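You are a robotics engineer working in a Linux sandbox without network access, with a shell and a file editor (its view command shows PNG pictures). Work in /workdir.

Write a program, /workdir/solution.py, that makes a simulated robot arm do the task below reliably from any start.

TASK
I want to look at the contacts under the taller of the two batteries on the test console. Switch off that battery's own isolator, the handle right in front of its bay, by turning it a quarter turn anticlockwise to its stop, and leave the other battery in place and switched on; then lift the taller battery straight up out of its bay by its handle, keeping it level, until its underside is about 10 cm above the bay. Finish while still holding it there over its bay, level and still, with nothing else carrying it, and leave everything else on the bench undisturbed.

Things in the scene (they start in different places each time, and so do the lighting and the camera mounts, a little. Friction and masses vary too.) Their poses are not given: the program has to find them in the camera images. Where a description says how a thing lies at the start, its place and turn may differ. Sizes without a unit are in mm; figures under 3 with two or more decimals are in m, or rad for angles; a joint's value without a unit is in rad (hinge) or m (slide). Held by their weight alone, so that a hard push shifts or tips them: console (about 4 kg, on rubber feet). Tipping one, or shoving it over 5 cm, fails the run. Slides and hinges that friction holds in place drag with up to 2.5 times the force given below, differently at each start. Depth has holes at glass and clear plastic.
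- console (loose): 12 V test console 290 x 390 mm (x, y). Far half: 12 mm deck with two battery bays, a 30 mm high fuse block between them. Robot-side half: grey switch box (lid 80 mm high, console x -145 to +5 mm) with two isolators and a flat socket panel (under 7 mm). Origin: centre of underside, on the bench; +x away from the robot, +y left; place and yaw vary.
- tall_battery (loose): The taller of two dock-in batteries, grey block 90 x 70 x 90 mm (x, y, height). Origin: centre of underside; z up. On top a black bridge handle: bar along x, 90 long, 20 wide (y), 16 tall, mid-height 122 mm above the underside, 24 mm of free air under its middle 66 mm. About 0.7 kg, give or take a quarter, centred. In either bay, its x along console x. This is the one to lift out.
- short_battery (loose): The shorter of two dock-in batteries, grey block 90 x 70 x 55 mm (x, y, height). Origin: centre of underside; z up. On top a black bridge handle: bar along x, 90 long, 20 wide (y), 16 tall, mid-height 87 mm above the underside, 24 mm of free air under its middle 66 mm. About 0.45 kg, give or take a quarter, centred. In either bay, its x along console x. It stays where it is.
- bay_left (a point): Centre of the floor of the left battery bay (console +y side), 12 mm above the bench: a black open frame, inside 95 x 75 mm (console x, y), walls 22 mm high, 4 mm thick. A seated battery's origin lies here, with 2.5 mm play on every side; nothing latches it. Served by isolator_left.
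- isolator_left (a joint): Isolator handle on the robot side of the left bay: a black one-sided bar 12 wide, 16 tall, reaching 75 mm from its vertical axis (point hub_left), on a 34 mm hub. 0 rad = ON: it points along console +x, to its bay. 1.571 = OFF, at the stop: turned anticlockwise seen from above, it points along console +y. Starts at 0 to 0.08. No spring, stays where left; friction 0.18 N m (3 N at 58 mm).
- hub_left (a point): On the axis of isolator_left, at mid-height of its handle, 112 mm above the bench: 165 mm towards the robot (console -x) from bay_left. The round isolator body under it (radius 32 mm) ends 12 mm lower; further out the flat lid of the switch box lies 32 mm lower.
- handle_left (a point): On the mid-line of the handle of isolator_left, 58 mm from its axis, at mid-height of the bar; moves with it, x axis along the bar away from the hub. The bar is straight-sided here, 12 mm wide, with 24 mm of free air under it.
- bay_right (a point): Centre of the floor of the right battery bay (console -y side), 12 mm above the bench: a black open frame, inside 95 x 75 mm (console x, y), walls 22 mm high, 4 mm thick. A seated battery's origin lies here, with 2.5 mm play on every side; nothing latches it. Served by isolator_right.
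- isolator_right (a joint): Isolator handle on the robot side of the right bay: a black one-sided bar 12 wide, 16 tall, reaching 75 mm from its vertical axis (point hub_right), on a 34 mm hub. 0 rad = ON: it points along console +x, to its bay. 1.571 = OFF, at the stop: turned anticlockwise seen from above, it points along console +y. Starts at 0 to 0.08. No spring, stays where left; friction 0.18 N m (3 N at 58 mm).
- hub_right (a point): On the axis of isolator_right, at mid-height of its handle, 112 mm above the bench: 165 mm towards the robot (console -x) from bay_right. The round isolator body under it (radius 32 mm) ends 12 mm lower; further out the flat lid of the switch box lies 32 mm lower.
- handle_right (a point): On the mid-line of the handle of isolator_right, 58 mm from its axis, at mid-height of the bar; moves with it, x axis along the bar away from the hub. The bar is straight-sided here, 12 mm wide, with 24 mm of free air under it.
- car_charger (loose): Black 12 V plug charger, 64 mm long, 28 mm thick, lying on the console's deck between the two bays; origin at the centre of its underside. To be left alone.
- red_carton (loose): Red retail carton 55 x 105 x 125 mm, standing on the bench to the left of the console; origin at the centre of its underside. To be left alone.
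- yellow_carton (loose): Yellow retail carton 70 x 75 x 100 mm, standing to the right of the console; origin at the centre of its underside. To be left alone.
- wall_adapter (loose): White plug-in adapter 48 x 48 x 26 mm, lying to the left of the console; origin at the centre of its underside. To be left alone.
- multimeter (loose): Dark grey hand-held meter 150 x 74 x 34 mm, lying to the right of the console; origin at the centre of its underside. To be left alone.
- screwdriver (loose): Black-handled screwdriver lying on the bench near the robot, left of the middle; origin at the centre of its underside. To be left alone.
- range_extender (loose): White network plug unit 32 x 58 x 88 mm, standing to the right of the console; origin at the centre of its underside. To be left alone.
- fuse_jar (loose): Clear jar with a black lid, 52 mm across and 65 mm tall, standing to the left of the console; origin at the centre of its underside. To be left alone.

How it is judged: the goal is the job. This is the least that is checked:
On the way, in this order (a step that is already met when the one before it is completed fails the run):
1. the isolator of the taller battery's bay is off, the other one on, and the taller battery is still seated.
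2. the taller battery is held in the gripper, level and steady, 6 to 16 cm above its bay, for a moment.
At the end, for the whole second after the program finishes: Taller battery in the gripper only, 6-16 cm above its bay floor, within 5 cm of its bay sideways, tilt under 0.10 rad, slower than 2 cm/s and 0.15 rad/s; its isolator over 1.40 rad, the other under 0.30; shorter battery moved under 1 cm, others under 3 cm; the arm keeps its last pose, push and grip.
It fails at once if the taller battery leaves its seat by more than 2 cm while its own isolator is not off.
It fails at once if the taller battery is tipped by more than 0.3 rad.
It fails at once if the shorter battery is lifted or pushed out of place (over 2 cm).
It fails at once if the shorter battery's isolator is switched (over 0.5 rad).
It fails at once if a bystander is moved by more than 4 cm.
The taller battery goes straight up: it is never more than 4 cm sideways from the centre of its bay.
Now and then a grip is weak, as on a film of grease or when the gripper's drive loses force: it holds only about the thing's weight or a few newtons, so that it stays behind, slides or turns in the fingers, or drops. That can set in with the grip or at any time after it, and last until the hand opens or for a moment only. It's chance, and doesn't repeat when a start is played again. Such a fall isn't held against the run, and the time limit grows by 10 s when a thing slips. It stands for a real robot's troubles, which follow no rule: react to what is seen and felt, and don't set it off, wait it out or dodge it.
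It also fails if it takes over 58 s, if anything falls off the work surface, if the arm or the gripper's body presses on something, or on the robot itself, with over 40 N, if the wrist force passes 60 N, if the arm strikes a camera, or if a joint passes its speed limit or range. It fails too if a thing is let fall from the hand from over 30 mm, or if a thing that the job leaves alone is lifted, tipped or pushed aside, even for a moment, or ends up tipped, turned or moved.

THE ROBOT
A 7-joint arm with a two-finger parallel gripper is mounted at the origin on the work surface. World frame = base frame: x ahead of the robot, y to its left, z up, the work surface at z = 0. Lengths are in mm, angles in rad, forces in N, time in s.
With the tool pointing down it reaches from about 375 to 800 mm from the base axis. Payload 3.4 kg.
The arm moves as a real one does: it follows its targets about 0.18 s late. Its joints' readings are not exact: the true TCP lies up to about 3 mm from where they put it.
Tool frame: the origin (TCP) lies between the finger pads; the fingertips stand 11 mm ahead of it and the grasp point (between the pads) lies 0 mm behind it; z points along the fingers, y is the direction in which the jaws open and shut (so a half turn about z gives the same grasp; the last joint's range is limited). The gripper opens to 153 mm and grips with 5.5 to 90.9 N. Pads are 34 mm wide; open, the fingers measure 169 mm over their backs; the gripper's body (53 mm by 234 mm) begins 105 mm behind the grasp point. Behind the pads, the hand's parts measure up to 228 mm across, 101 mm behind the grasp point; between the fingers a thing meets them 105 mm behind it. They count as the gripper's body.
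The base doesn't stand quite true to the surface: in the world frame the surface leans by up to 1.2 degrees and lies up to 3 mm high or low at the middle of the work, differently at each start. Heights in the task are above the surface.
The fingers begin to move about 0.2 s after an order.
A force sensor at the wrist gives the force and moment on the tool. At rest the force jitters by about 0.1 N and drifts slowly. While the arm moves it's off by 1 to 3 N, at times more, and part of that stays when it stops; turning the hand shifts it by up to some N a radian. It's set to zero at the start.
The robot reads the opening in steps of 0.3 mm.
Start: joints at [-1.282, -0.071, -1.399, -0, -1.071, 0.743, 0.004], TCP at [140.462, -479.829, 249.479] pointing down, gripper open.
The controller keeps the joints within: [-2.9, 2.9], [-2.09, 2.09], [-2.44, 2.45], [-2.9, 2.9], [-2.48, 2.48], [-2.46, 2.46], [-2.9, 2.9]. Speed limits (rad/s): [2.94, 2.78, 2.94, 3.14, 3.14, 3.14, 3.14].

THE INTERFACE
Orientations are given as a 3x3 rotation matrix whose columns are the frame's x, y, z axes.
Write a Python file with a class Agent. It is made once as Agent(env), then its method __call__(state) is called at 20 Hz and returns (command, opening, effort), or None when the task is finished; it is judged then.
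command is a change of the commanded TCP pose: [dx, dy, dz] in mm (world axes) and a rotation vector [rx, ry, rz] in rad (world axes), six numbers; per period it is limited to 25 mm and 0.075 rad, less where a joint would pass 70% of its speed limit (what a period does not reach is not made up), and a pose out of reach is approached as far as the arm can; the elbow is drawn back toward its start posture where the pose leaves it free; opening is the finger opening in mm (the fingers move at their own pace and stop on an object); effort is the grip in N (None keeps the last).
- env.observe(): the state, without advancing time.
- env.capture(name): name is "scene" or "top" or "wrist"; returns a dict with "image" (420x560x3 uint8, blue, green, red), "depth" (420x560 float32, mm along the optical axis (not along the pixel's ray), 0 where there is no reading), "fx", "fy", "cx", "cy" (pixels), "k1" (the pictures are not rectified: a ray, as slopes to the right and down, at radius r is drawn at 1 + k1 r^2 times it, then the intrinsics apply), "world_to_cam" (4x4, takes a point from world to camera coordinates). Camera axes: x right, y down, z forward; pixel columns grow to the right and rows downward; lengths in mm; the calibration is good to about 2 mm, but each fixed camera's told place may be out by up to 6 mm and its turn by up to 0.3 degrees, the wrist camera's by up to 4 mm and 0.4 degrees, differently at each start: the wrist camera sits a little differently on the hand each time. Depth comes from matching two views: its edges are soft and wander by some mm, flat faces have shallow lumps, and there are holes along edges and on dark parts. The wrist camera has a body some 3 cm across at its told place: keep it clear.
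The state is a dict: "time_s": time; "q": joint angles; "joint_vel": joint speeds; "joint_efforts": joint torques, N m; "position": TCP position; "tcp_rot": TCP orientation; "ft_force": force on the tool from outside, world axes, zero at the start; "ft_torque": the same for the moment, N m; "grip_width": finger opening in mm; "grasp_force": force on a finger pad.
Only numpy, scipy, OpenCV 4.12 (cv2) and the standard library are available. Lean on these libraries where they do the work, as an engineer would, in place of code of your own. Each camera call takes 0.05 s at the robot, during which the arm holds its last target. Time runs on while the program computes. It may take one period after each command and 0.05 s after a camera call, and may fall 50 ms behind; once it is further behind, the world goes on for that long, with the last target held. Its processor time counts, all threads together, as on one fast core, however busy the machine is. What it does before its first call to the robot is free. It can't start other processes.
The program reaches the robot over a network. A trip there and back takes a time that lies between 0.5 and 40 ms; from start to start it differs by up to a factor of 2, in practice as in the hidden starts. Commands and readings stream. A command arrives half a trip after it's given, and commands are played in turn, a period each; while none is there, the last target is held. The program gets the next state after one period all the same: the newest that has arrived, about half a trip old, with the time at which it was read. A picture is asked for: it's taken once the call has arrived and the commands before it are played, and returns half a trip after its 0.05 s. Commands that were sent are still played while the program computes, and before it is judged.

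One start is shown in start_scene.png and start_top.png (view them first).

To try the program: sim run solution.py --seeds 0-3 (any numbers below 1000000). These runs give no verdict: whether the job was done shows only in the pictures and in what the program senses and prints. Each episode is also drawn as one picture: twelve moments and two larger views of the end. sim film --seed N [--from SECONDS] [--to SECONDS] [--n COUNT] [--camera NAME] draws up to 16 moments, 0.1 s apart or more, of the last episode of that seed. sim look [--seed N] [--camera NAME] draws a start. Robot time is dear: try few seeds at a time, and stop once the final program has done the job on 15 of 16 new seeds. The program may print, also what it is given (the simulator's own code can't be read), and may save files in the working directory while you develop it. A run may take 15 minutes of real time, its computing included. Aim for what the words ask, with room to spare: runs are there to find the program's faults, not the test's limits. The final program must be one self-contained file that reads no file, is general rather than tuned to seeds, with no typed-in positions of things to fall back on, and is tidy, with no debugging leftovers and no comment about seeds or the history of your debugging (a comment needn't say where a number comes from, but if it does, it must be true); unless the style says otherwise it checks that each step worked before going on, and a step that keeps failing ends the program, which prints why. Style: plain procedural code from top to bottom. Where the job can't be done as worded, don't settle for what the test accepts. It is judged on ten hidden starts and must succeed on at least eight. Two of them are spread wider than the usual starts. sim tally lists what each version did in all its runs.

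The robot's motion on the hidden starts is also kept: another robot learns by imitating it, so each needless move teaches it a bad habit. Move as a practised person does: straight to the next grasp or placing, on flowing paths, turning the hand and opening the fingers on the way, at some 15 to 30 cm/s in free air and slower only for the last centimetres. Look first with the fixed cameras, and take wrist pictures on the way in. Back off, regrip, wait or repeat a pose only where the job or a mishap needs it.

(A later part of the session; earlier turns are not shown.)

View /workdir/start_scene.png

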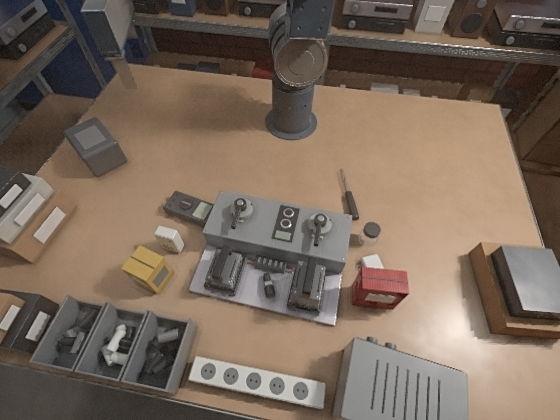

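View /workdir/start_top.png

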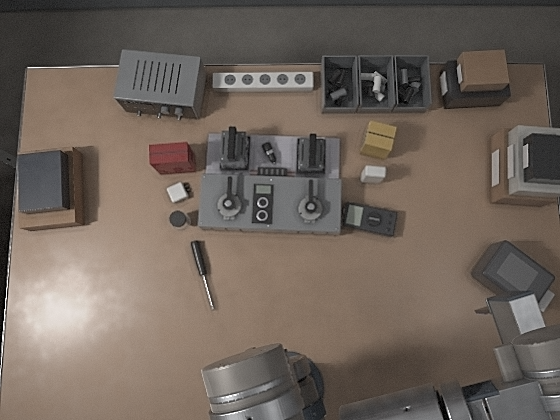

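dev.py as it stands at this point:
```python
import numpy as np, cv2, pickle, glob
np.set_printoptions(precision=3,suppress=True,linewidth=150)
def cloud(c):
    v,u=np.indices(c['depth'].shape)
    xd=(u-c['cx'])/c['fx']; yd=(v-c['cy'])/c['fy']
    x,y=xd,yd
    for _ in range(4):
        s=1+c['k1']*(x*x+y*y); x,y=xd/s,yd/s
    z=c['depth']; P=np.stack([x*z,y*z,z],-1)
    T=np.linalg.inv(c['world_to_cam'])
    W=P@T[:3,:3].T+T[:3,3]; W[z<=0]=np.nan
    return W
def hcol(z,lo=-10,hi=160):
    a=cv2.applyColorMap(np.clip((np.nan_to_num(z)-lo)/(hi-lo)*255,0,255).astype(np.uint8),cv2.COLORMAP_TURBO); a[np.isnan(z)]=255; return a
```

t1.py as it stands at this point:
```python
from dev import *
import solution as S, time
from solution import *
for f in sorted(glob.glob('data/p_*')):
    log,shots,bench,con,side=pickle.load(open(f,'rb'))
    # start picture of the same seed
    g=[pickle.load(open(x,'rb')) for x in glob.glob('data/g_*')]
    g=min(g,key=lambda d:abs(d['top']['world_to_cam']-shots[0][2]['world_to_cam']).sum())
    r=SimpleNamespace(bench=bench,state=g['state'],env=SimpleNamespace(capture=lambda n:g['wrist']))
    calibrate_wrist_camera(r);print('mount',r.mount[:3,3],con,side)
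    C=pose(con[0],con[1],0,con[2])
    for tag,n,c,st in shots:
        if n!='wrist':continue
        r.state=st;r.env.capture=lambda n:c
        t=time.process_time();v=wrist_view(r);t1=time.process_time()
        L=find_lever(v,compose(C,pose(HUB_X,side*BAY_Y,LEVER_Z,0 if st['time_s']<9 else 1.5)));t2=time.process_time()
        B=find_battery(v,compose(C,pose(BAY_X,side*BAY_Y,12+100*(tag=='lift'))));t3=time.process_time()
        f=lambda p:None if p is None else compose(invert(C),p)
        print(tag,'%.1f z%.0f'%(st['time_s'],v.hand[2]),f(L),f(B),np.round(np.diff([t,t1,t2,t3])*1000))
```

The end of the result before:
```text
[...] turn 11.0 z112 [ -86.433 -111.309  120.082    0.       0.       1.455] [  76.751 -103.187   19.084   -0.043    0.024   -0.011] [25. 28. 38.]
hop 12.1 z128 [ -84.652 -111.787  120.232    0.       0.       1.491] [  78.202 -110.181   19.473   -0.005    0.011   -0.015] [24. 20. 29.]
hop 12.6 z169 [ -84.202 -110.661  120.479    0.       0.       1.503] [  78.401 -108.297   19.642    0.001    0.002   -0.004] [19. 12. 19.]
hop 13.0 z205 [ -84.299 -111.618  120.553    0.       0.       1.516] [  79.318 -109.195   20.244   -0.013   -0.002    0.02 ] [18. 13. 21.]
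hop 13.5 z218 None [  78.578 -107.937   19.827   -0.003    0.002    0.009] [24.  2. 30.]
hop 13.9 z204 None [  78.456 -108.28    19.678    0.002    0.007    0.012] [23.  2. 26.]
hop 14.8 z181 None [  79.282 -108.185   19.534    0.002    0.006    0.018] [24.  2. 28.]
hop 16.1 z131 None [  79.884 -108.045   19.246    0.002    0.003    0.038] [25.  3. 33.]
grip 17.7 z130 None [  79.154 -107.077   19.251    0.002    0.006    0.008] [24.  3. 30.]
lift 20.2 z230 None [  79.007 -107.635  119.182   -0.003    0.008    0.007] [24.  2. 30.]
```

```bash
cd /workdir; cat > solution.py <<'E'
"""Switch off the taller battery's isolator, then lift that battery out of its bay and hold it.

All planning is done in the bench frame (the world frame, leant and shifted onto the work surface).
A pose is [x, y, z, roll, pitch, yaw]. A hand pose with zero angles points straight down, with the
jaws along y and the wrist camera on the +x side. Lengths are in mm, angles in rad, forces in N.
Steps that move the robot are generators that yield one command per period.
"""
from types import SimpleNamespace

import cv2
import numpy as np
from scipy.interpolate import BPoly
from scipy.optimize import least_squares
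from scipy.spatial.transform import Rotation
from scipy.special import expit

cv2.setNumThreads(1)

PERIOD = 0.05
TOOL_TO_HAND = np.diag([-1.0, 1.0, -1.0, 1.0])
PAD_EDGE = 16.3             # from the TCP to the pads' side edge, as the depth picture shows it

# The console in its own frame; heights are above the bench. "Lever" is an isolator's handle.
HUB_X, BAY_X, BAY_Y = -85.0, 80.0, 108.0
LID_Z, DECK_Z, LEVER_Z = 80.0, 12.0, 112.0
LEVER_WIDTH, OFF_ANGLE = 12.0, np.pi / 2

# The taller battery; heights are above its underside. "Bar" is its handle.
BLOCK_TOP, BAR_TOP, BAR_WIDTH = 90.0, 130.0, 20.0
LIFT = 100.0

# Hand poses in the frames of the lever and of the battery, with the opening and force for each.
LEVER_GRASP, LEVER_OPENING, LEVER_GRIP = np.array([58.0, 0, 1.0, 0, 0, 0]), 50.0, 30.0
BAR_GRASP, BAR_OPENING, BAR_GRIP = np.array([0, 0, 116.0, 0, 0, 0]), 60.0, 60.0

FREE_SPEED, CARRY_SPEED, ACCELERATION = 270.0, 150.0, 600.0
FREE_TURN_RATE, LEVER_TURN_RATE = 1.4, 1.1
LOOK_DISTANCE = 75.0        # the wrist picture is taken this far before a grasp
BUMP_FORCE = 18.0
STOP_TORQUE = 0.8           # N m; an isolator's friction is at most 0.45
SLIP, LEVEL = 2.5, 0.05     # how far the battery may slide in the fingers, and lean
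TRIES = 4


class Mishap(Exception):
    """A try went wrong in a way that another try may put right."""


class StepFailed(Exception):
    """A step of the job cannot be done."""


# ---------------------------------------------------------------- geometry

def pose(x=0.0, y=0.0, z=0.0, yaw=0.0):
    return np.array([x, y, z, 0.0, 0.0, yaw])


def to_matrix(p):
    m = np.eye(4)
    m[:3, :3] = Rotation.from_euler("xyz", p[3:]).as_matrix()
    m[:3, 3] = p[:3]
    return m


def to_pose(m):
    return np.r_[m[:3, 3], Rotation.from_matrix(m[:3, :3]).as_euler("xyz")]


def compose(a, b):
    return to_pose(to_matrix(a) @ to_matrix(b))


def invert(p):
    return to_pose(np.linalg.inv(to_matrix(p)))


def transform(m, points):
    return points @ m[:3, :3].T + m[:3, 3]


def seen_from(p, points):
    return transform(np.linalg.inv(to_matrix(p)), points)


def tilt(p):
    return np.hypot(p[3], p[4])


def box_outline(x, y, half_x, half_y):
    """Signed distance from an outline, negative inside; likewise for the shapes below."""
    return np.maximum(abs(x) - half_x, abs(y) - half_y)


def lid_outline(x, y):
    return box_outline(x + 70.0, y, 75.0, 195.0)


def lever_outline(x, y):
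    return np.minimum(np.hypot(x, y) - 17.0, box_outline(x - 37.5, y, 37.5, LEVER_WIDTH / 2))


def block_outline(x, y):
    return box_outline(x, y, 45.0, 35.0)


# ---------------------------------------------------------------- perception

def point_cloud(shot, camera):
    """The depth picture as points, in the frame in which the camera's pose (4x4) is given."""
    rows, cols = np.nonzero(shot["depth"] > 110)
    depth = shot["depth"][rows, cols]
    u, v = (cols - shot["cx"]) / shot["fx"], (rows - shot["cy"]) / shot["fy"]
    bend = shot["k1"] * (u * u + v * v)
    scale = depth / (1 + bend / (1 + bend) ** 2)
    return transform(camera, np.column_stack([u * scale, v * scale, depth]))


def fit_plane(points, bands):
    """The frame on the plane that most points lie in, fitted in ever narrower bands from z = 0."""
    points = points[::1 + len(points) // 5000]
    design = np.column_stack([points[:, :2], np.ones(len(points))])
    plane = np.zeros(3)
    for band in bands:
        near = abs(design @ plane - points[:, 2]) < band
        plane = np.linalg.lstsq(design[near], points[near, 2], rcond=None)[0]
    return np.array([0.0, 0.0, plane[2], np.arctan(plane[1]), -np.arctan(plane[0]), 0.0])


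def fit_outline(view, guess, outline, level, margin):
    """Slide and turn `guess` until `outline` covers what stands above `level` in its frame.

    Returns the pose, or None if the picture does not show that shape.
    """
    points, eye = seen_from(guess, view.points), seen_from(guess, view.eye)
    raised = points[:, 2] > level
    # A lower point shows that there is free air where its ray crosses the level.
    crossing = (level - eye[2]) / (np.minimum(points[:, 2], level) - eye[2])
    xy = eye[:2] + (points[:, :2] - eye[:2]) * crossing[:, None]
    near = np.flatnonzero(outline(*xy.T) < margin)
    near = near[::1 + len(near) // 3000]
    xy, raised = xy[near], raised[near]
    if raised.sum() < 100:
        return None

    def distance(move):
        cos, sin = np.cos(move[2]), np.sin(move[2])
        return outline(*((xy - move[:2]) @ [[cos, -sin], [sin, cos]]).T)

    move = np.zeros(3)
    for softness in (4.0, 1.2):
        move = least_squares(lambda m: expit(-distance(m) / softness) - raised, move,
                             x_scale=[1, 1, 0.02], ftol=1e-4, max_nfev=15).x
    inside = distance(move) < 0
    if (inside & raised).sum() < 0.7 * (inside | raised).sum():
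        return None
    return compose(guess, pose(move[0], move[1], 0.0, move[2]))


def fixed_view(env, name):
    """A fixed camera's picture, in the frame of the bench as that camera sees it."""
    shot = env.capture(name)
    camera = np.linalg.inv(shot["world_to_cam"])
    points = point_cloud(shot, camera)
    points = points[(box_outline(points[:, 0] - 520, points[:, 1], 370, 600) < 0) & (points[:, 2] < 200)]
    bench = fit_plane(points, (25, 10, 6, 4, 4))
    return SimpleNamespace(points=seen_from(bench, points), eye=seen_from(bench, camera[:3, 3]), bench=bench)


def find_console(views):
    """Match the console's height profile against a height map, then fit the lid's outline."""
    points = np.vstack([view.points for view in views])
    cell, half, ceiling = 6.0, 42, 105.0
    corner = points[:, :2].min(0)
    index = np.round((points[:, :2] - corner) / cell).astype(int)
    shape = index.max(0) + 1
    flat = np.ravel_multi_index(index.T, shape)
    total, count = (
        cv2.GaussianBlur(np.bincount(flat, weights, shape.prod()).reshape(shape).astype(np.float32), (0, 0), 0.8)
        for weights in (np.clip(points[:, 2], 0, ceiling), None))
    heights = total / (count + 1e-3)

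    grid_x, grid_y = np.mgrid[-half:half + 1, -half:half + 1] * cell
    matches = []
    for yaw in np.arange(-0.9, 0.91, 0.06):
        x = grid_x * np.cos(yaw) + grid_y * np.sin(yaw)
        y = abs(grid_y * np.cos(yaw) - grid_x * np.sin(yaw))
        model = np.where(box_outline(x, y, 145, 195) < 0, DECK_Z, 0.0)
        model[(lid_outline(x, y) < 0) | (block_outline(x - BAY_X, y - BAY_Y) < 0)] = LID_Z
        model[np.hypot(x - HUB_X, y - BAY_Y) < 30] = ceiling
        mask = (box_outline(x, y, 165, 215) < 0).astype(np.float32)
        errors = cv2.matchTemplate(heights, model.astype(np.float32), cv2.TM_SQDIFF, mask=mask)
        error, _, (col, row), _ = cv2.minMaxLoc(errors)
        matches.append((error / mask.sum(), *(corner + (np.array([row, col]) + half) * cell), yaw))
    _, x, y, yaw = min(matches)
    fits = [fit_outline(view, pose(x, y, 0.0, yaw), lid_outline, LID_Z - 20, 15) for view in views]
    fits = [fit for fit in fits if fit is not None]
    if not fits:
        raise StepFailed("the fixed cameras do not show the console")
    return np.mean(fits, axis=0)


def find_taller_side(views, console):
    """+1 if the taller battery is in the left bay, -1 if it is in the right one."""
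    x, y, z = seen_from(console, np.vstack([view.points for view in views])).T
    tops = {}
    for side in (1, -1):
        over_bay = box_outline(x - BAY_X, y - side * BAY_Y, 35, 25) < 0
        tops[side] = np.percentile(z[over_bay], 90) if over_bay.sum() > 50 else np.nan
    if not abs(tops[1] - tops[-1]) > 15:
        raise StepFailed(f"cannot tell which battery is taller (tops at {tops[1]:.0f} and {tops[-1]:.0f} mm)")
    return max(tops, key=tops.get)


def calibrate_wrist_camera(robot):
    """Correct the wrist camera's told mount by where it sees the open finger pads."""
    shot = robot.env.capture("wrist")
    told = np.linalg.inv(shot["world_to_cam"] @ robot.bench @ to_matrix(hand_pose(robot)))
    x, y, z = point_cloud(shot, told).T
    pads = (abs(x) < 25) & (z > 10) & (z < 45) & (abs(abs(y) - robot.state["grip_width"] / 2) < 10)
    left, right = pads & (y > 0), pads & (y < 0)
    if min(left.sum(), right.sum()) < 100:
        raise StepFailed("the wrist camera does not show the finger pads")
    shift = pose(PAD_EDGE - np.percentile(x[pads], 98), -(np.median(y[left]) + np.median(y[right])) / 2)
    robot.told_mount, robot.mount = told, to_matrix(shift) @ told


def wrist_view(robot):
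    """A wrist picture with the fingers left out, and the hand's pose when it was taken."""
    shot = robot.env.capture("wrist")
    hand = np.linalg.inv(robot.told_mount @ shot["world_to_cam"] @ robot.bench)
    points = point_cloud(shot, robot.mount)
    x, y, z = points.T
    fingers = ((abs(x) < 24) & (abs(y) > robot.state["grip_width"] / 2 - 4) & (z > -20)) | (z > 50)
    keep = ~fingers & (box_outline(x, y, 150, 120) < 0)
    return SimpleNamespace(points=transform(hand, points[keep]), eye=(hand @ robot.mount)[:3, 3],
                           hand=to_pose(hand))


def find_lever(view, guess):
    """The lever's pose (on its axis, at mid-height, x along it), or None."""
    x, y, z = seen_from(guess, view.points).T
    around_hub = abs(np.hypot(x, y) - 60) < 18
    lid = around_hub & (abs(z + LEVER_Z - LID_Z) < 18)
    if lid.sum() < 200:
        return None
    rise = np.median(z[lid]) + LEVER_Z - LID_Z
    top = around_hub & (abs(z - rise - 8) < 6)
    if top.sum() < 50:
        return None
    guess = compose(guess, pose(z=rise, yaw=np.median(np.arctan2(y[top], x[top]))))
    return fit_outline(view, guess, lever_outline, 0.0, 16)


def find_battery(view, guess):
    """The taller battery's pose (centre of its underside), upright or leaning, or None."""
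    points = seen_from(guess, view.points)
    points = points[(box_outline(points[:, 0], points[:, 1], 55, 50) < 0) & (points[:, 2] < BAR_TOP + 40)]
    if len(points) < 500:
        return None
    bar = points[points[:, 2] > np.percentile(points[:, 2], 97) - 15]
    _, bar_y, bar_z = np.median(bar, axis=0)
    top = compose(guess, pose(0.0, bar_y, bar_z - BAR_TOP + BLOCK_TOP))
    for margin in (18, 10):
        points = seen_from(top, view.points)
        x, y, z = points.T
        beside_bar = (box_outline(x, abs(y) - 22, 36, 7) < 0) & (abs(z) < margin)
        if beside_bar.sum() < 150:
            return None
        top = compose(top, fit_plane(points[beside_bar], (margin, 6, 3, 1.5, 1.5)))
        top = fit_outline(view, top, block_outline, -6.0, margin)
        if top is None:
            return None
    return compose(top, pose(z=-BLOCK_TOP))


def hand_pose(robot):
    tool = np.eye(4)
    tool[:3, :3], tool[:3, 3] = robot.state["tcp_rot"], robot.state["position"]
    return to_pose(np.linalg.inv(robot.bench) @ tool @ TOOL_TO_HAND)


def force(robot):
    """The force on the hand, less what the sensor showed before the last grip."""
    return robot.state["ft_force"] - robot.force_zero


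# ---------------------------------------------------------------- motion

def command(robot, target):
    """The command that moves the commanded hand pose to `target`."""
    old, new = robot.bench @ to_matrix(robot.target), robot.bench @ to_matrix(target)
    robot.target = target
    turn = Rotation.from_matrix(new[:3, :3] @ old[:3, :3].T).as_rotvec()
    return np.r_[new[:3, 3] - old[:3, 3], turn], robot.opening, robot.effort


def plan(robot, controls, speed):
    """Poses, one per period, along a Bezier curve from the commanded pose, slowing at the end."""
    curve = BPoly(np.array([robot.target, *controls])[:, None], [0, 1])(np.linspace(0, 1, 300))
    steps = np.diff(curve, axis=0)
    lengths = np.maximum(np.linalg.norm(steps[:, :3], axis=1),
                         np.linalg.norm(steps[:, 3:], axis=1) * speed / FREE_TURN_RATE)
    along = np.r_[0, np.cumsum(lengths)]
    stations, pace = [0.0], 0.0
    while len(stations) < 2 or stations[-1] < along[-1]:
        pace = min(speed, pace + ACCELERATION * PERIOD, 25 + 3 * (along[-1] - stations[-1]))
        stations.append(stations[-1] + pace * PERIOD)
    return np.column_stack([np.interp(stations[1:], along, column) for column in curve.T])


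def check_clear(robot):
    if np.linalg.norm(force(robot)) > BUMP_FORCE:
        raise Mishap("the hand ran into something")


def follow(robot, path, check=check_clear):
    for target in path:
        yield command(robot, target)
        if check:
            check(robot)


def hold(robot, seconds, check=None):
    yield from follow(robot, [robot.target] * round(seconds / PERIOD), check)


def halt(robot):
    """Bring the commanded pose back to where the hand is, so that it presses no further."""
    gap = hand_pose(robot) - robot.target
    count = 1 + int(max(np.linalg.norm(gap[:3]) / 15, np.linalg.norm(gap[3:]) / 0.05))
    yield from follow(robot, np.linspace(robot.target, robot.target + gap, count + 1)[1:], None)


def look(robot, find, guess, name):
    """Find a thing with the wrist camera, standing still for more pictures if the first fails."""
    for _ in range(TRIES):
        found = find(wrist_view(robot), guess)
        if found is not None:
            return found
        yield from hold(robot, 0.2)
    raise Mishap(f"the wrist camera does not show the {name}")


def bend(path, goal):
    """The path, eased over to a new goal well before it ends."""
    share = np.minimum(np.arange(1, len(path) + 1) / (0.6 * len(path)), 1)
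    return path + np.outer(share ** 2 * (3 - 2 * share), goal - path[-1])


def reach(robot, path, guess, grasp, find, name):
    """Follow a path to a grasp, corrected by a wrist picture on the way in; returns the thing's pose."""
    far = np.flatnonzero(np.linalg.norm(path[:, :3] - path[-1, :3], axis=1) > LOOK_DISTANCE)
    split = far[-1] + 1 if len(far) else 0
    yield from follow(robot, path[:split])
    thing = yield from look(robot, find, guess, name)
    yield from follow(robot, bend(path[split:], compose(thing, grasp)))
    for _ in range(15):
        if np.linalg.norm(hand_pose(robot)[:3] - robot.target[:3]) < 5:
            return thing
        yield from hold(robot, PERIOD, check_clear)
    raise Mishap(f"the hand did not get to the {name}")


def give_way(robot):
    """A small sideways step that eases the sideways force on the hand."""
    push = force(robot)[:2]
    size = np.linalg.norm(push)
    return pose(*(0.04 * push * max(size - 2.5, 0) / max(size, 1)))


def grip(robot, width, effort):
    """Close the fingers on a handle of the given width, letting the hand centre itself on it."""
    robot.force_zero, robot.torque_zero = robot.state["ft_force"], robot.state["ft_torque"]
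    robot.opening, robot.effort = 0.0, effort
    firm = 0
    for _ in range(24):
        yield command(robot, robot.target + give_way(robot))
        holding = robot.state["grasp_force"] > 0.8 * effort and abs(robot.state["grip_width"] - width) < 3
        firm = firm + 1 if holding else 0
        if firm == 2:
            return
    raise Mishap(f"no firm grip ({robot.state['grasp_force']:.0f} N at {robot.state['grip_width']:.0f} mm)")


def let_go(robot, opening):
    robot.opening = opening
    for _ in range(30):
        if robot.state["grip_width"] > opening - 25:
            return
        yield command(robot, robot.target)
    raise StepFailed("the fingers do not open")


def back_off(robot, grasp, opening):
    """Let go and stand just clear above a grasp, ready to look and try again."""
    yield from halt(robot)
    yield from let_go(robot, opening)
    rise = max(grasp[2] + 35 - robot.target[2], 0)
    yield from follow(robot, plan(robot, [robot.target + pose(z=rise)], CARRY_SPEED), None)


def way_down(robot, grasp):
    """The path from just above a grasp down onto it."""
    return plan(robot, [compose(grasp, pose(z=30))] * 2 + [grasp], CARRY_SPEED)


# ---------------------------------------------------------------- the isolator

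def way_in(robot, grasp):
    """The path from the start, round the robot's base and down onto a grasp."""
    above = grasp + pose(z=130)
    middle = (robot.target + above) / 2
    middle[:2] *= max(1, 520 / np.linalg.norm(middle[:2]))
    return plan(robot, [middle, above, above, grasp], FREE_SPEED)


def turn_to_stop(robot, lever, off_yaw):
    """Swing the gripped lever about its hub, giving way sideways, until its stop is felt."""
    hub = compose(robot.target, invert(LEVER_GRASP))
    rate = 0.0
    while hub[5] < off_yaw + 0.25:
        rate = min(LEVER_TURN_RATE, rate + 4 * PERIOD, 0.25 + 3 * max(off_yaw - hub[5], 0))
        hub = hub + pose(yaw=rate * PERIOD) + give_way(robot)
        yield command(robot, compose(hub, LEVER_GRASP))
        hand = hand_pose(robot)
        moment = robot.state["ft_torque"] - robot.torque_zero + np.cross(hand[:3] - lever[:3], force(robot)) / 1000
        if -moment[2] > STOP_TORQUE and hand[5] > off_yaw - 0.15:
            return
        if abs(robot.state["grip_width"] - LEVER_WIDTH) > 5:
            raise Mishap("the isolator's handle twisted in the fingers")
        check_clear(robot)
    raise Mishap("the isolator's stop was not felt")


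def switch_off(robot, console, side):
    """Turn the isolator off and set out for its battery; returns the bay and the rest of the way."""
    off_yaw = console[5] + OFF_ANGLE
    lever = compose(console, pose(HUB_X, side * BAY_Y, LEVER_Z))
    robot.opening = LEVER_OPENING
    for attempt in range(TRIES):
        try:
            if attempt == 0:
                path = way_in(robot, compose(lever, LEVER_GRASP))
            else:
                yield from back_off(robot, compose(lever, LEVER_GRASP), LEVER_OPENING)
                lever = yield from look(robot, find_lever, lever, "isolator")
                path = way_down(robot, compose(lever, LEVER_GRASP))
            lever = yield from reach(robot, path, lever, LEVER_GRASP, find_lever, "isolator")
            yield from grip(robot, LEVER_WIDTH, LEVER_GRIP)
            yield from turn_to_stop(robot, lever, off_yaw)
            yield from let_go(robot, LEVER_OPENING)

            robot.opening = BAR_OPENING
            bay = compose(pose(*lever[:3], console[5]), pose(BAY_X - HUB_X, 0.0, DECK_Z - LEVER_Z))
            grasp = compose(bay, BAR_GRASP)
            up, over = robot.target + pose(z=85), grasp + pose(z=75)
            path = plan(robot, [up, up, over, over, grasp], FREE_SPEED)
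            clear = np.argmax(path[:, 2] > path[0, 2] + 50)
            yield from follow(robot, path[:clear])
            lever = yield from look(robot, find_lever, lever, "isolator")
            if lever[5] < off_yaw - 0.08:
                raise Mishap(f"the isolator is only at {lever[5] - console[5]:.2f} rad")
            print(f"isolator is off: stop felt, handle seen at {lever[5] - console[5]:.2f} rad")
            return bay, path[clear:]
        except Mishap as mishap:
            print(f"isolator, try {attempt + 1}: {mishap}")
    yield from halt(robot)
    raise StepFailed("the isolator could not be switched off")


# ---------------------------------------------------------------- the battery

def has_bar(robot):
    return robot.state["grip_width"] > BAR_WIDTH - 6


def check_carry(robot):
    if not has_bar(robot):
        raise Mishap("the battery slipped out of the fingers")
    if robot.state["grasp_force"] < 0.5 * BAR_GRIP:
        raise Mishap("the grip lost its force")
    if np.linalg.norm(force(robot)) > BUMP_FORCE + 10:
        raise Mishap("the battery is caught")


def look_in_hand(robot):
    """The battery's pose in the hand's frame, and in the bench frame."""
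    for _ in range(TRIES):
        view = wrist_view(robot)
        battery = find_battery(view, compose(view.hand, invert(BAR_GRASP)))
        if battery is not None:
            return compose(invert(view.hand), battery), battery
    raise Mishap("the wrist camera does not show the battery in the hand")


def check_unslipped(robot, gripped):
    """Look whether the battery still hangs as it was gripped; returns its pose."""
    in_hand, battery = look_in_hand(robot)
    slide, swing = gripped[2] - in_hand[2], tilt(in_hand - gripped)
    if slide > SLIP or swing > LEVEL:
        raise Mishap(f"the battery slid {slide:.0f} mm and swung {swing:.2f} rad in the fingers")
    return battery


def lift(robot, seat):
    """Raise the gripped battery to hang level over its seat, and check that it stays there."""
    gripped, battery = look_in_hand(robot)
    seated = battery[2] < seat[2] + 4
    over = battery if seated else seat
    goal = compose(pose(over[0], over[1], seat[2] + LIFT, over[5]), invert(gripped))
    path = plan(robot, [robot.target + pose(z=40), robot.target + pose(z=60), goal], CARRY_SPEED)
    unseated = np.argmax(path[:, 2] > path[0, 2] + 30)
    yield from follow(robot, path[:unseated], check_carry)
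    check_unslipped(robot, gripped)
    yield from follow(robot, path[unseated:], check_carry)
    check_unslipped(robot, gripped)
    yield from hold(robot, 0.4, check_carry)
    battery = check_unslipped(robot, gripped)
    yield from hold(robot, PERIOD, check_carry)
    height, weight = battery[2] - seat[2], -force(robot)[2]
    if abs(height - LIFT) > 15 or tilt(battery) > LEVEL or weight < 2.5:
        raise Mishap(f"the battery hangs badly ({height:.0f} mm up, tilt {tilt(battery):.2f} rad, {weight:.1f} N)")
    print(f"holding the battery {height:.0f} mm above its bay, tilt {tilt(battery):.3f} rad, weight {weight:.1f} N")


def set_down(robot, seat):
    """Lower a badly held battery into its bay, in short stages as it may still be sliding."""
    yield from halt(robot)
    for _ in range(6):
        if not has_bar(robot):
            return
        try:
            in_hand, battery = look_in_hand(robot)
        except Mishap:
            in_hand = invert(BAR_GRASP)
            battery = compose(hand_pose(robot), in_hand)
        height = battery[2] - seat[2]
        if height < 2:
            return
        last = height < 50
        goal = compose(seat + pose(z=0 if last else 35), invert(in_hand))
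        lined_up = np.r_[goal[:2], robot.target[2], goal[3:]]
        for target in plan(robot, [lined_up, goal], 45 if last else CARRY_SPEED):
            yield command(robot, target)
            if force(robot)[2] > 5 or not has_bar(robot):
                return
        if last:
            yield from hold(robot, 0.2)
            return


def lift_battery(robot, bay, path):
    battery, seat = bay, None
    for attempt in range(TRIES):
        try:
            if attempt > 0:
                yield from halt(robot)
                yield from let_go(robot, BAR_OPENING)
                battery = yield from look(robot, find_battery, bay, "battery")
                if tilt(battery) > 0.45:
                    raise StepFailed("the battery has fallen over")
                grasp = compose(battery, BAR_GRASP)
                if seat is None or np.linalg.norm(robot.target[:2] - grasp[:2]) > 10:
                    yield from back_off(robot, grasp, BAR_OPENING)
                path = plan(robot, [np.r_[grasp[:2], robot.target[2], grasp[3:]], grasp], CARRY_SPEED)
            battery = yield from reach(robot, path, battery, BAR_GRASP, find_battery, "battery")
            if seat is None:
                seat = pose(*battery[:3], battery[5])
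            yield from grip(robot, BAR_WIDTH, BAR_GRIP)
            yield from lift(robot, seat)
            return
        except Mishap as mishap:
            print(f"battery, try {attempt + 1}: {mishap}")
            if robot.opening == 0:
                yield from set_down(robot, seat)
    yield from halt(robot)
    raise StepFailed("the battery could not be lifted and held")


# ---------------------------------------------------------------- the job

def job(robot):
    views = [fixed_view(robot.env, name) for name in ("top", "scene")]
    robot.bench = to_matrix(np.mean([view.bench for view in views], axis=0))
    robot.target = hand_pose(robot)
    calibrate_wrist_camera(robot)
    console = find_console(views)
    side = find_taller_side(views, console)
    print(f"the taller battery is in the {'left' if side > 0 else 'right'} bay")
    bay, path = yield from switch_off(robot, console, side)
    yield from lift_battery(robot, bay, path)


class Agent:
    def __init__(self, env):
        self.robot = SimpleNamespace(env=env, force_zero=np.zeros(3), effort=LEVER_GRIP)
        self.steps = job(self.robot)

    def __call__(self, state):
        self.robot.state = state
        try:
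            return next(self.steps, None)
        except StepFailed as failure:
            print(f"giving up: {failure}")
            return None
E
cat > hook.py <<'E'

import pickle as _pk, time as _t, sys as _sys
_A=Agent
INJECT=None
class _Env:
    def __init__(s,env,o): s.e=env;s.o=o
    def capture(s,n):
        c=s.e.capture(n);s.o.shots.append((s.o.tag(),n,c,s.o.robot.state));return c
class Agent(_A):
    def __init__(s,env):
        s.log=[];s.shots=[];s.mem={};_A.__init__(s,_Env(env,s))
    def tag(s):
        g=s.steps;n=[]
        while g is not None and hasattr(g,'gi_code'): n.append(g.gi_code.co_name);g=g.gi_yieldfrom
        return '/'.join(n[2:]) 
    def __call__(s,st):
        r=_A.__call__(s,st)
        if r is not None and INJECT: r=INJECT(s,st,r)
        s.log.append((s.tag(),st,s.robot.target.copy(),hand_pose(s.robot),r))
        if r is None:
            for n in('top','scene'): s.robot.env.capture(n)
            f=f'/workdir/data/r_{_t.time():.3f}.pkl';print(f)
            _pk.dump((s.log,s.shots,s.robot.bench,s.robot.mount,s.robot.told_mount),open(f,'wb'))
        return r
E
cat > t2.py <<'E'
from dev import *
import time
from solution import *
for f in sorted(glob.glob('data/g_*')):
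    g=pickle.load(open(f,'rb'));t=time.process_time()
    env=SimpleNamespace(capture=lambda n:g[n]);V=[fixed_view(env,n) for n in('top','scene')];C=find_console(V)
    print(C,find_taller_side(V,C),[fit_outline(v,C,lid_outline,60,15)[[0,1,5]] for v in V],time.process_time()-t)
E
OMP_NUM_THREADS=1 python3 t2.py; OMP_NUM_THREADS=1 python3 t1.py
```

```text
[ 596.405 -107.736    0.       0.       0.      -0.09 ] -1 [array([ 593.684, -103.514,   -0.091]), array([ 599.111, -111.22 ,   -0.09 ])] 0.17527172399999996
[ 590.4   -144.047    0.       0.       0.      -0.17 ] 1 [array([ 590.942, -143.568,   -0.165]), array([ 589.346, -144.883,   -0.171])] 0.17996122299999995
[580.375 -45.054   0.      0.      0.      0.04 ] -1 [array([585.08 , -46.159,   0.033]), array([575.547, -44.894,   0.047])] 0.17988107600000003
[582.722  36.431   0.      0.      0.     -0.149] 1 [array([583.851,  34.253,  -0.149]), array([581.476,  39.064,  -0.149])] 0.16325997799999992
mount [ 72.012  -3.095 195.718] [ 592.   -146.     -0.18] 1
app 2.7 z232 [-89.522 115.223 111.257   0.      0.      0.043] [ 76.006 119.115  11.181   0.011  -0.001   0.003] [18. 15. 23.]
app 3.1 z215 [-89.685 115.686 110.762   0.      0.      0.025] [ 76.407 119.772  10.85    0.007   0.002   0.024] [18. 17. 24.]
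app 3.4 z196 [-88.503 114.84  110.787   0.      0.      0.042] [ 77.199 118.821  10.706   0.008   0.001   0.011] [18. 16. 26.]
app 3.8 z177 [-88.127 115.163 110.752   0.      0.      0.03 ] [ 77.651 118.717  10.639   0.01    0.002   0.002] [18. 16. 27.]
app 4.1 z161 [-88.103 114.865 110.763   0.      0.      0.025] [ 77.323 118.482  10.593   0.009   0.002   0.013] [17. 16. 26.]
app 5.0 z151 [-88.405 114.576 110.693   0.      0.      0.032] [ 77.343 118.615  10.607   0.009   0.003   0.021] [15. 13. 21.]
down 6.3 z113 [-88.792 113.766 110.696   0.      0.      0.044] [ 77.051 117.902  10.563   0.007   0.001   0.011] [14. 15. 24.]
close 7.8 z113 [-88.093 117.439 110.623   0.      0.     -0.083] [ 77.503 118.196  10.567   0.009   0.002   0.018] [14. 17. 23.]
turn 10.9 z113 [-91.151 111.343 110.652   0.      0.      1.342] None [13. 16.  3.]
hop 12.0 z129 [-89.678 111.397 110.725   0.      0.      1.378] None [17. 11.  3.]
hop 12.5 z169 [-90.16  112.053 110.696   0.      0.      1.377] None [14. 11.  2.]
hop 12.9 z206 [-91.396 111.39  110.634   0.      0.      1.365] [ 73.843 112.887  10.615  -0.025  -0.005   0.   ] [14. 11. 17.]
hop 13.4 z219 None [ 73.937 116.367  10.18   -0.002  -0.003   0.017] [14.  1. 18.]
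hop 13.8 z205 None [ 74.894 116.177  10.248   0.006  -0.002   0.033] [14.  1. 18.]
hop 14.7 z181 None [ 74.42  117.708  10.255   0.01    0.002   0.009] [15.  1. 17.]
hop 16.0 z131 None [ 74.962 116.986  10.264   0.009   0.001   0.014] [14.  1. 18.]
grip 17.5 z131 None [ 74.026 114.907  11.795   0.046   0.012   0.012] [14.  1. 18.]
lift 20.1 z231 None [ 72.862 113.084 111.71    0.041   0.019   0.014] [13.  1. 16.]
mount [ 71.162  -6.998 195.747] [ 596.  -110.    -0.1] -1
app 2.8 z231 [ -85.574 -109.896  120.848    0.       0.       0.042] [  78.062 -106.885   20.321    0.003    0.004    0.038] [14.  9. 15.]
app 3.1 z215 [ -85.755 -110.113  120.645    0.       0.       0.044] [  78.707 -106.773   20.231    0.003    0.002    0.005] [14.  8. 16.]
app 3.5 z195 [ -85.197 -110.393  120.539    0.       0.       0.05 ] [  79.866 -106.995   19.955    0.001    0.005    0.011] [14. 10. 17.]
app 3.8 z176 [ -84.661 -110.726  120.428    0.       0.       0.052] [  79.837 -107.551   19.845    0.002    0.003   -0.004] [13.  9. 16.]
app 4.2 z161 [ -83.576 -110.569  120.315    0.       0.       0.051] [  80.067 -106.812   19.786    0.003    0.006    0.011] [13.  9. 19.]
app 5.1 z150 [ -83.772 -110.455  120.212    0.       0.       0.045] [  79.784 -107.618   19.699    0.001    0.005    0.007] [14. 10. 18.]
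down 6.4 z113 [ -84.642 -110.053  119.968    0.       0.       0.035] [  80.155 -107.799   19.45     0.001    0.003    0.015] [14. 10. 20.]
close 7.9 z112 [ -84.529 -109.336  119.9      0.       0.       0.017] [  80.138 -107.853   19.417    0.002    0.002    0.014] [13. 12. 19.]
turn 11.0 z112 [ -86.418 -111.309  120.096    0.       0.       1.455] None [13. 16.  3.]
hop 12.1 z128 [ -84.057 -111.801  120.3      0.       0.       1.501] None [13. 10.  3.]
hop 12.6 z169 [ -84.125 -110.684  120.543    0.       0.       1.505] None [12.  8.  2.]
hop 13.0 z205 [ -84.345 -111.618  120.604    0.       0.       1.512] [  78.618 -107.813   19.657    0.006    0.004    0.016] [13. 10. 17.]
hop 13.5 z218 None [  78.689 -108.103   19.909   -0.005    0.001    0.013] [14.  1. 16.]
hop 13.9 z204 None [  78.175 -108.255   19.697    0.002    0.009    0.007] [13.  1. 15.]
hop 14.8 z181 None [  79.265 -108.327   19.59     0.001    0.006    0.022] [14.  1. 16.]
hop 16.1 z131 None [  79.794 -108.156   19.273    0.002    0.003    0.042] [14.  1. 18.]
grip 17.7 z130 None [  78.747 -107.208   19.35     0.002    0.01     0.009] [13.  1. 16.]
lift 20.2 z230 None [  78.852 -107.763  119.272   -0.002    0.01     0.008] [13.  1. 14.]
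```

```bash
cd /workdir; python3 - <<'E'
s=open('solution.py').read()
s=s.replace("""    return compose(top, pose(z=-BLOCK_TOP))
""","""    # The bay and the pads line the battery up better than its short outline can be measured.
    twist = compose(invert(guess), top)[5]
    return compose(top, pose(z=-BLOCK_TOP, yaw=-twist if abs(twist) < 0.06 else 0.0))
""")
open('solution.py','w').write(s)
E
cat > lg.py <<'E'
from dev import *
import sys
log,shots,bench,mount,told=pickle.load(open(sys.argv[1],'rb'))
st_=int(sys.argv[2]) if len(sys.argv)>2 else 2
t0=float(sys.argv[3]) if len(sys.argv)>3 else 0
t1=float(sys.argv[4]) if len(sys.argv)>4 else 99
for i in range(1,len(log),st_):
    tag,st,tg,h,r=log[i]
    if not t0<=st['time_s']<=t1:continue
    v=np.linalg.norm(h[:3]-log[i-1][3][:3])/max(st['time_s']-log[i-1][1]['time_s'],1e-3)
    print('%5.2f %-22s'%(st['time_s'],tag[:22]),h[:3].round(1),'%.3f v%3.0f'%(h[5],v),'lag %.3f'%(tg[5]-h[5]),st['ft_force'].round(1),'%.2f | %.1f %.1f'%(st['ft_torque'][2],st['grip_width'],st['grasp_force']))
ims=[]
for tag,n,c,st in shots:
    if n!='wrist':continue
    im=c['image'][:310,80:480].copy();cv2.putText(im,f"{tag[:20]} {st['time_s']:.1f}",(5,20),0,.6,(0,255,0),2);ims.append(im)
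while len(ims)%4:ims.append(ims[0]*0)
cv2.imwrite('v.png',np.vstack([np.hstack(ims[i:i+4]) for i in range(0,len(ims),4)]))
E
cat solution.py hook.py > dbg.py; sim run dbg.py --seeds 0-3
```

```text
seed 0: ran (12.42 s, 0.07 s of it while the program computed)
  peaks (forces smoothed over 0.04 s; joint_speed as a share of its limit): {'wrist_N': 9.51, 'joint_speed': 0.41}
  printed:
    the taller battery is in the left bay
    isolator is off: stop felt, handle seen at 1.59 rad
    holding the battery 100 mm above its bay, tilt 0.006 rad, weight 7.0 N
    /workdir/data/r_1799215427.151.pkl
seed 1: ran (12.04 s, 0.09 s of it while the program computed)
  peaks (forces smoothed over 0.04 s; joint_speed as a share of its limit): {'wrist_N': 10.53, 'joint_speed': 0.43}
  printed:
    the taller battery is in the right bay
    isolator is off: stop felt, handle seen at 1.57 rad
    holding the battery 98 mm above its bay, tilt 0.011 rad, weight 8.8 N
    /workdir/data/r_1799215428.193.pkl
seed 2: ran (12.01 s, 0.07 s of it while the program computed)
  peaks (forces smoothed over 0.04 s; joint_speed as a share of its limit): {'wrist_N': 9.22, 'joint_speed': 0.44}
  printed:
    the taller battery is in the right bay
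    isolator is off: stop felt, handle seen at 1.58 rad
    holding the battery 100 mm above its bay, tilt 0.005 rad, weight 6.6 N
    /workdir/data/r_1799215428.582.pkl
seed 3: ran (12.83 s, 0.08 s of it while the program computed)
  peaks (forces smoothed over 0.04 s; joint_speed as a share of its limit): {'wrist_N': 9.81, 'joint_speed': 0.39}
  printed:
    the taller battery is in the left bay
    isolator is off: stop felt, handle seen at 1.59 rad
    holding the battery 100 mm above its bay, tilt 0.006 rad, weight 7.6 N
    /workdir/data/r_1799215428.175.pkl
seed 0 drawn, picture: /workdir/pics/film_10_0.png
seed 1 drawn, picture: /workdir/pics/film_10_1.png
seed 2 drawn, picture: /workdir/pics/film_10_2.png
seed 3 drawn, picture: /workdir/pics/film_10_3.png
4 run
```

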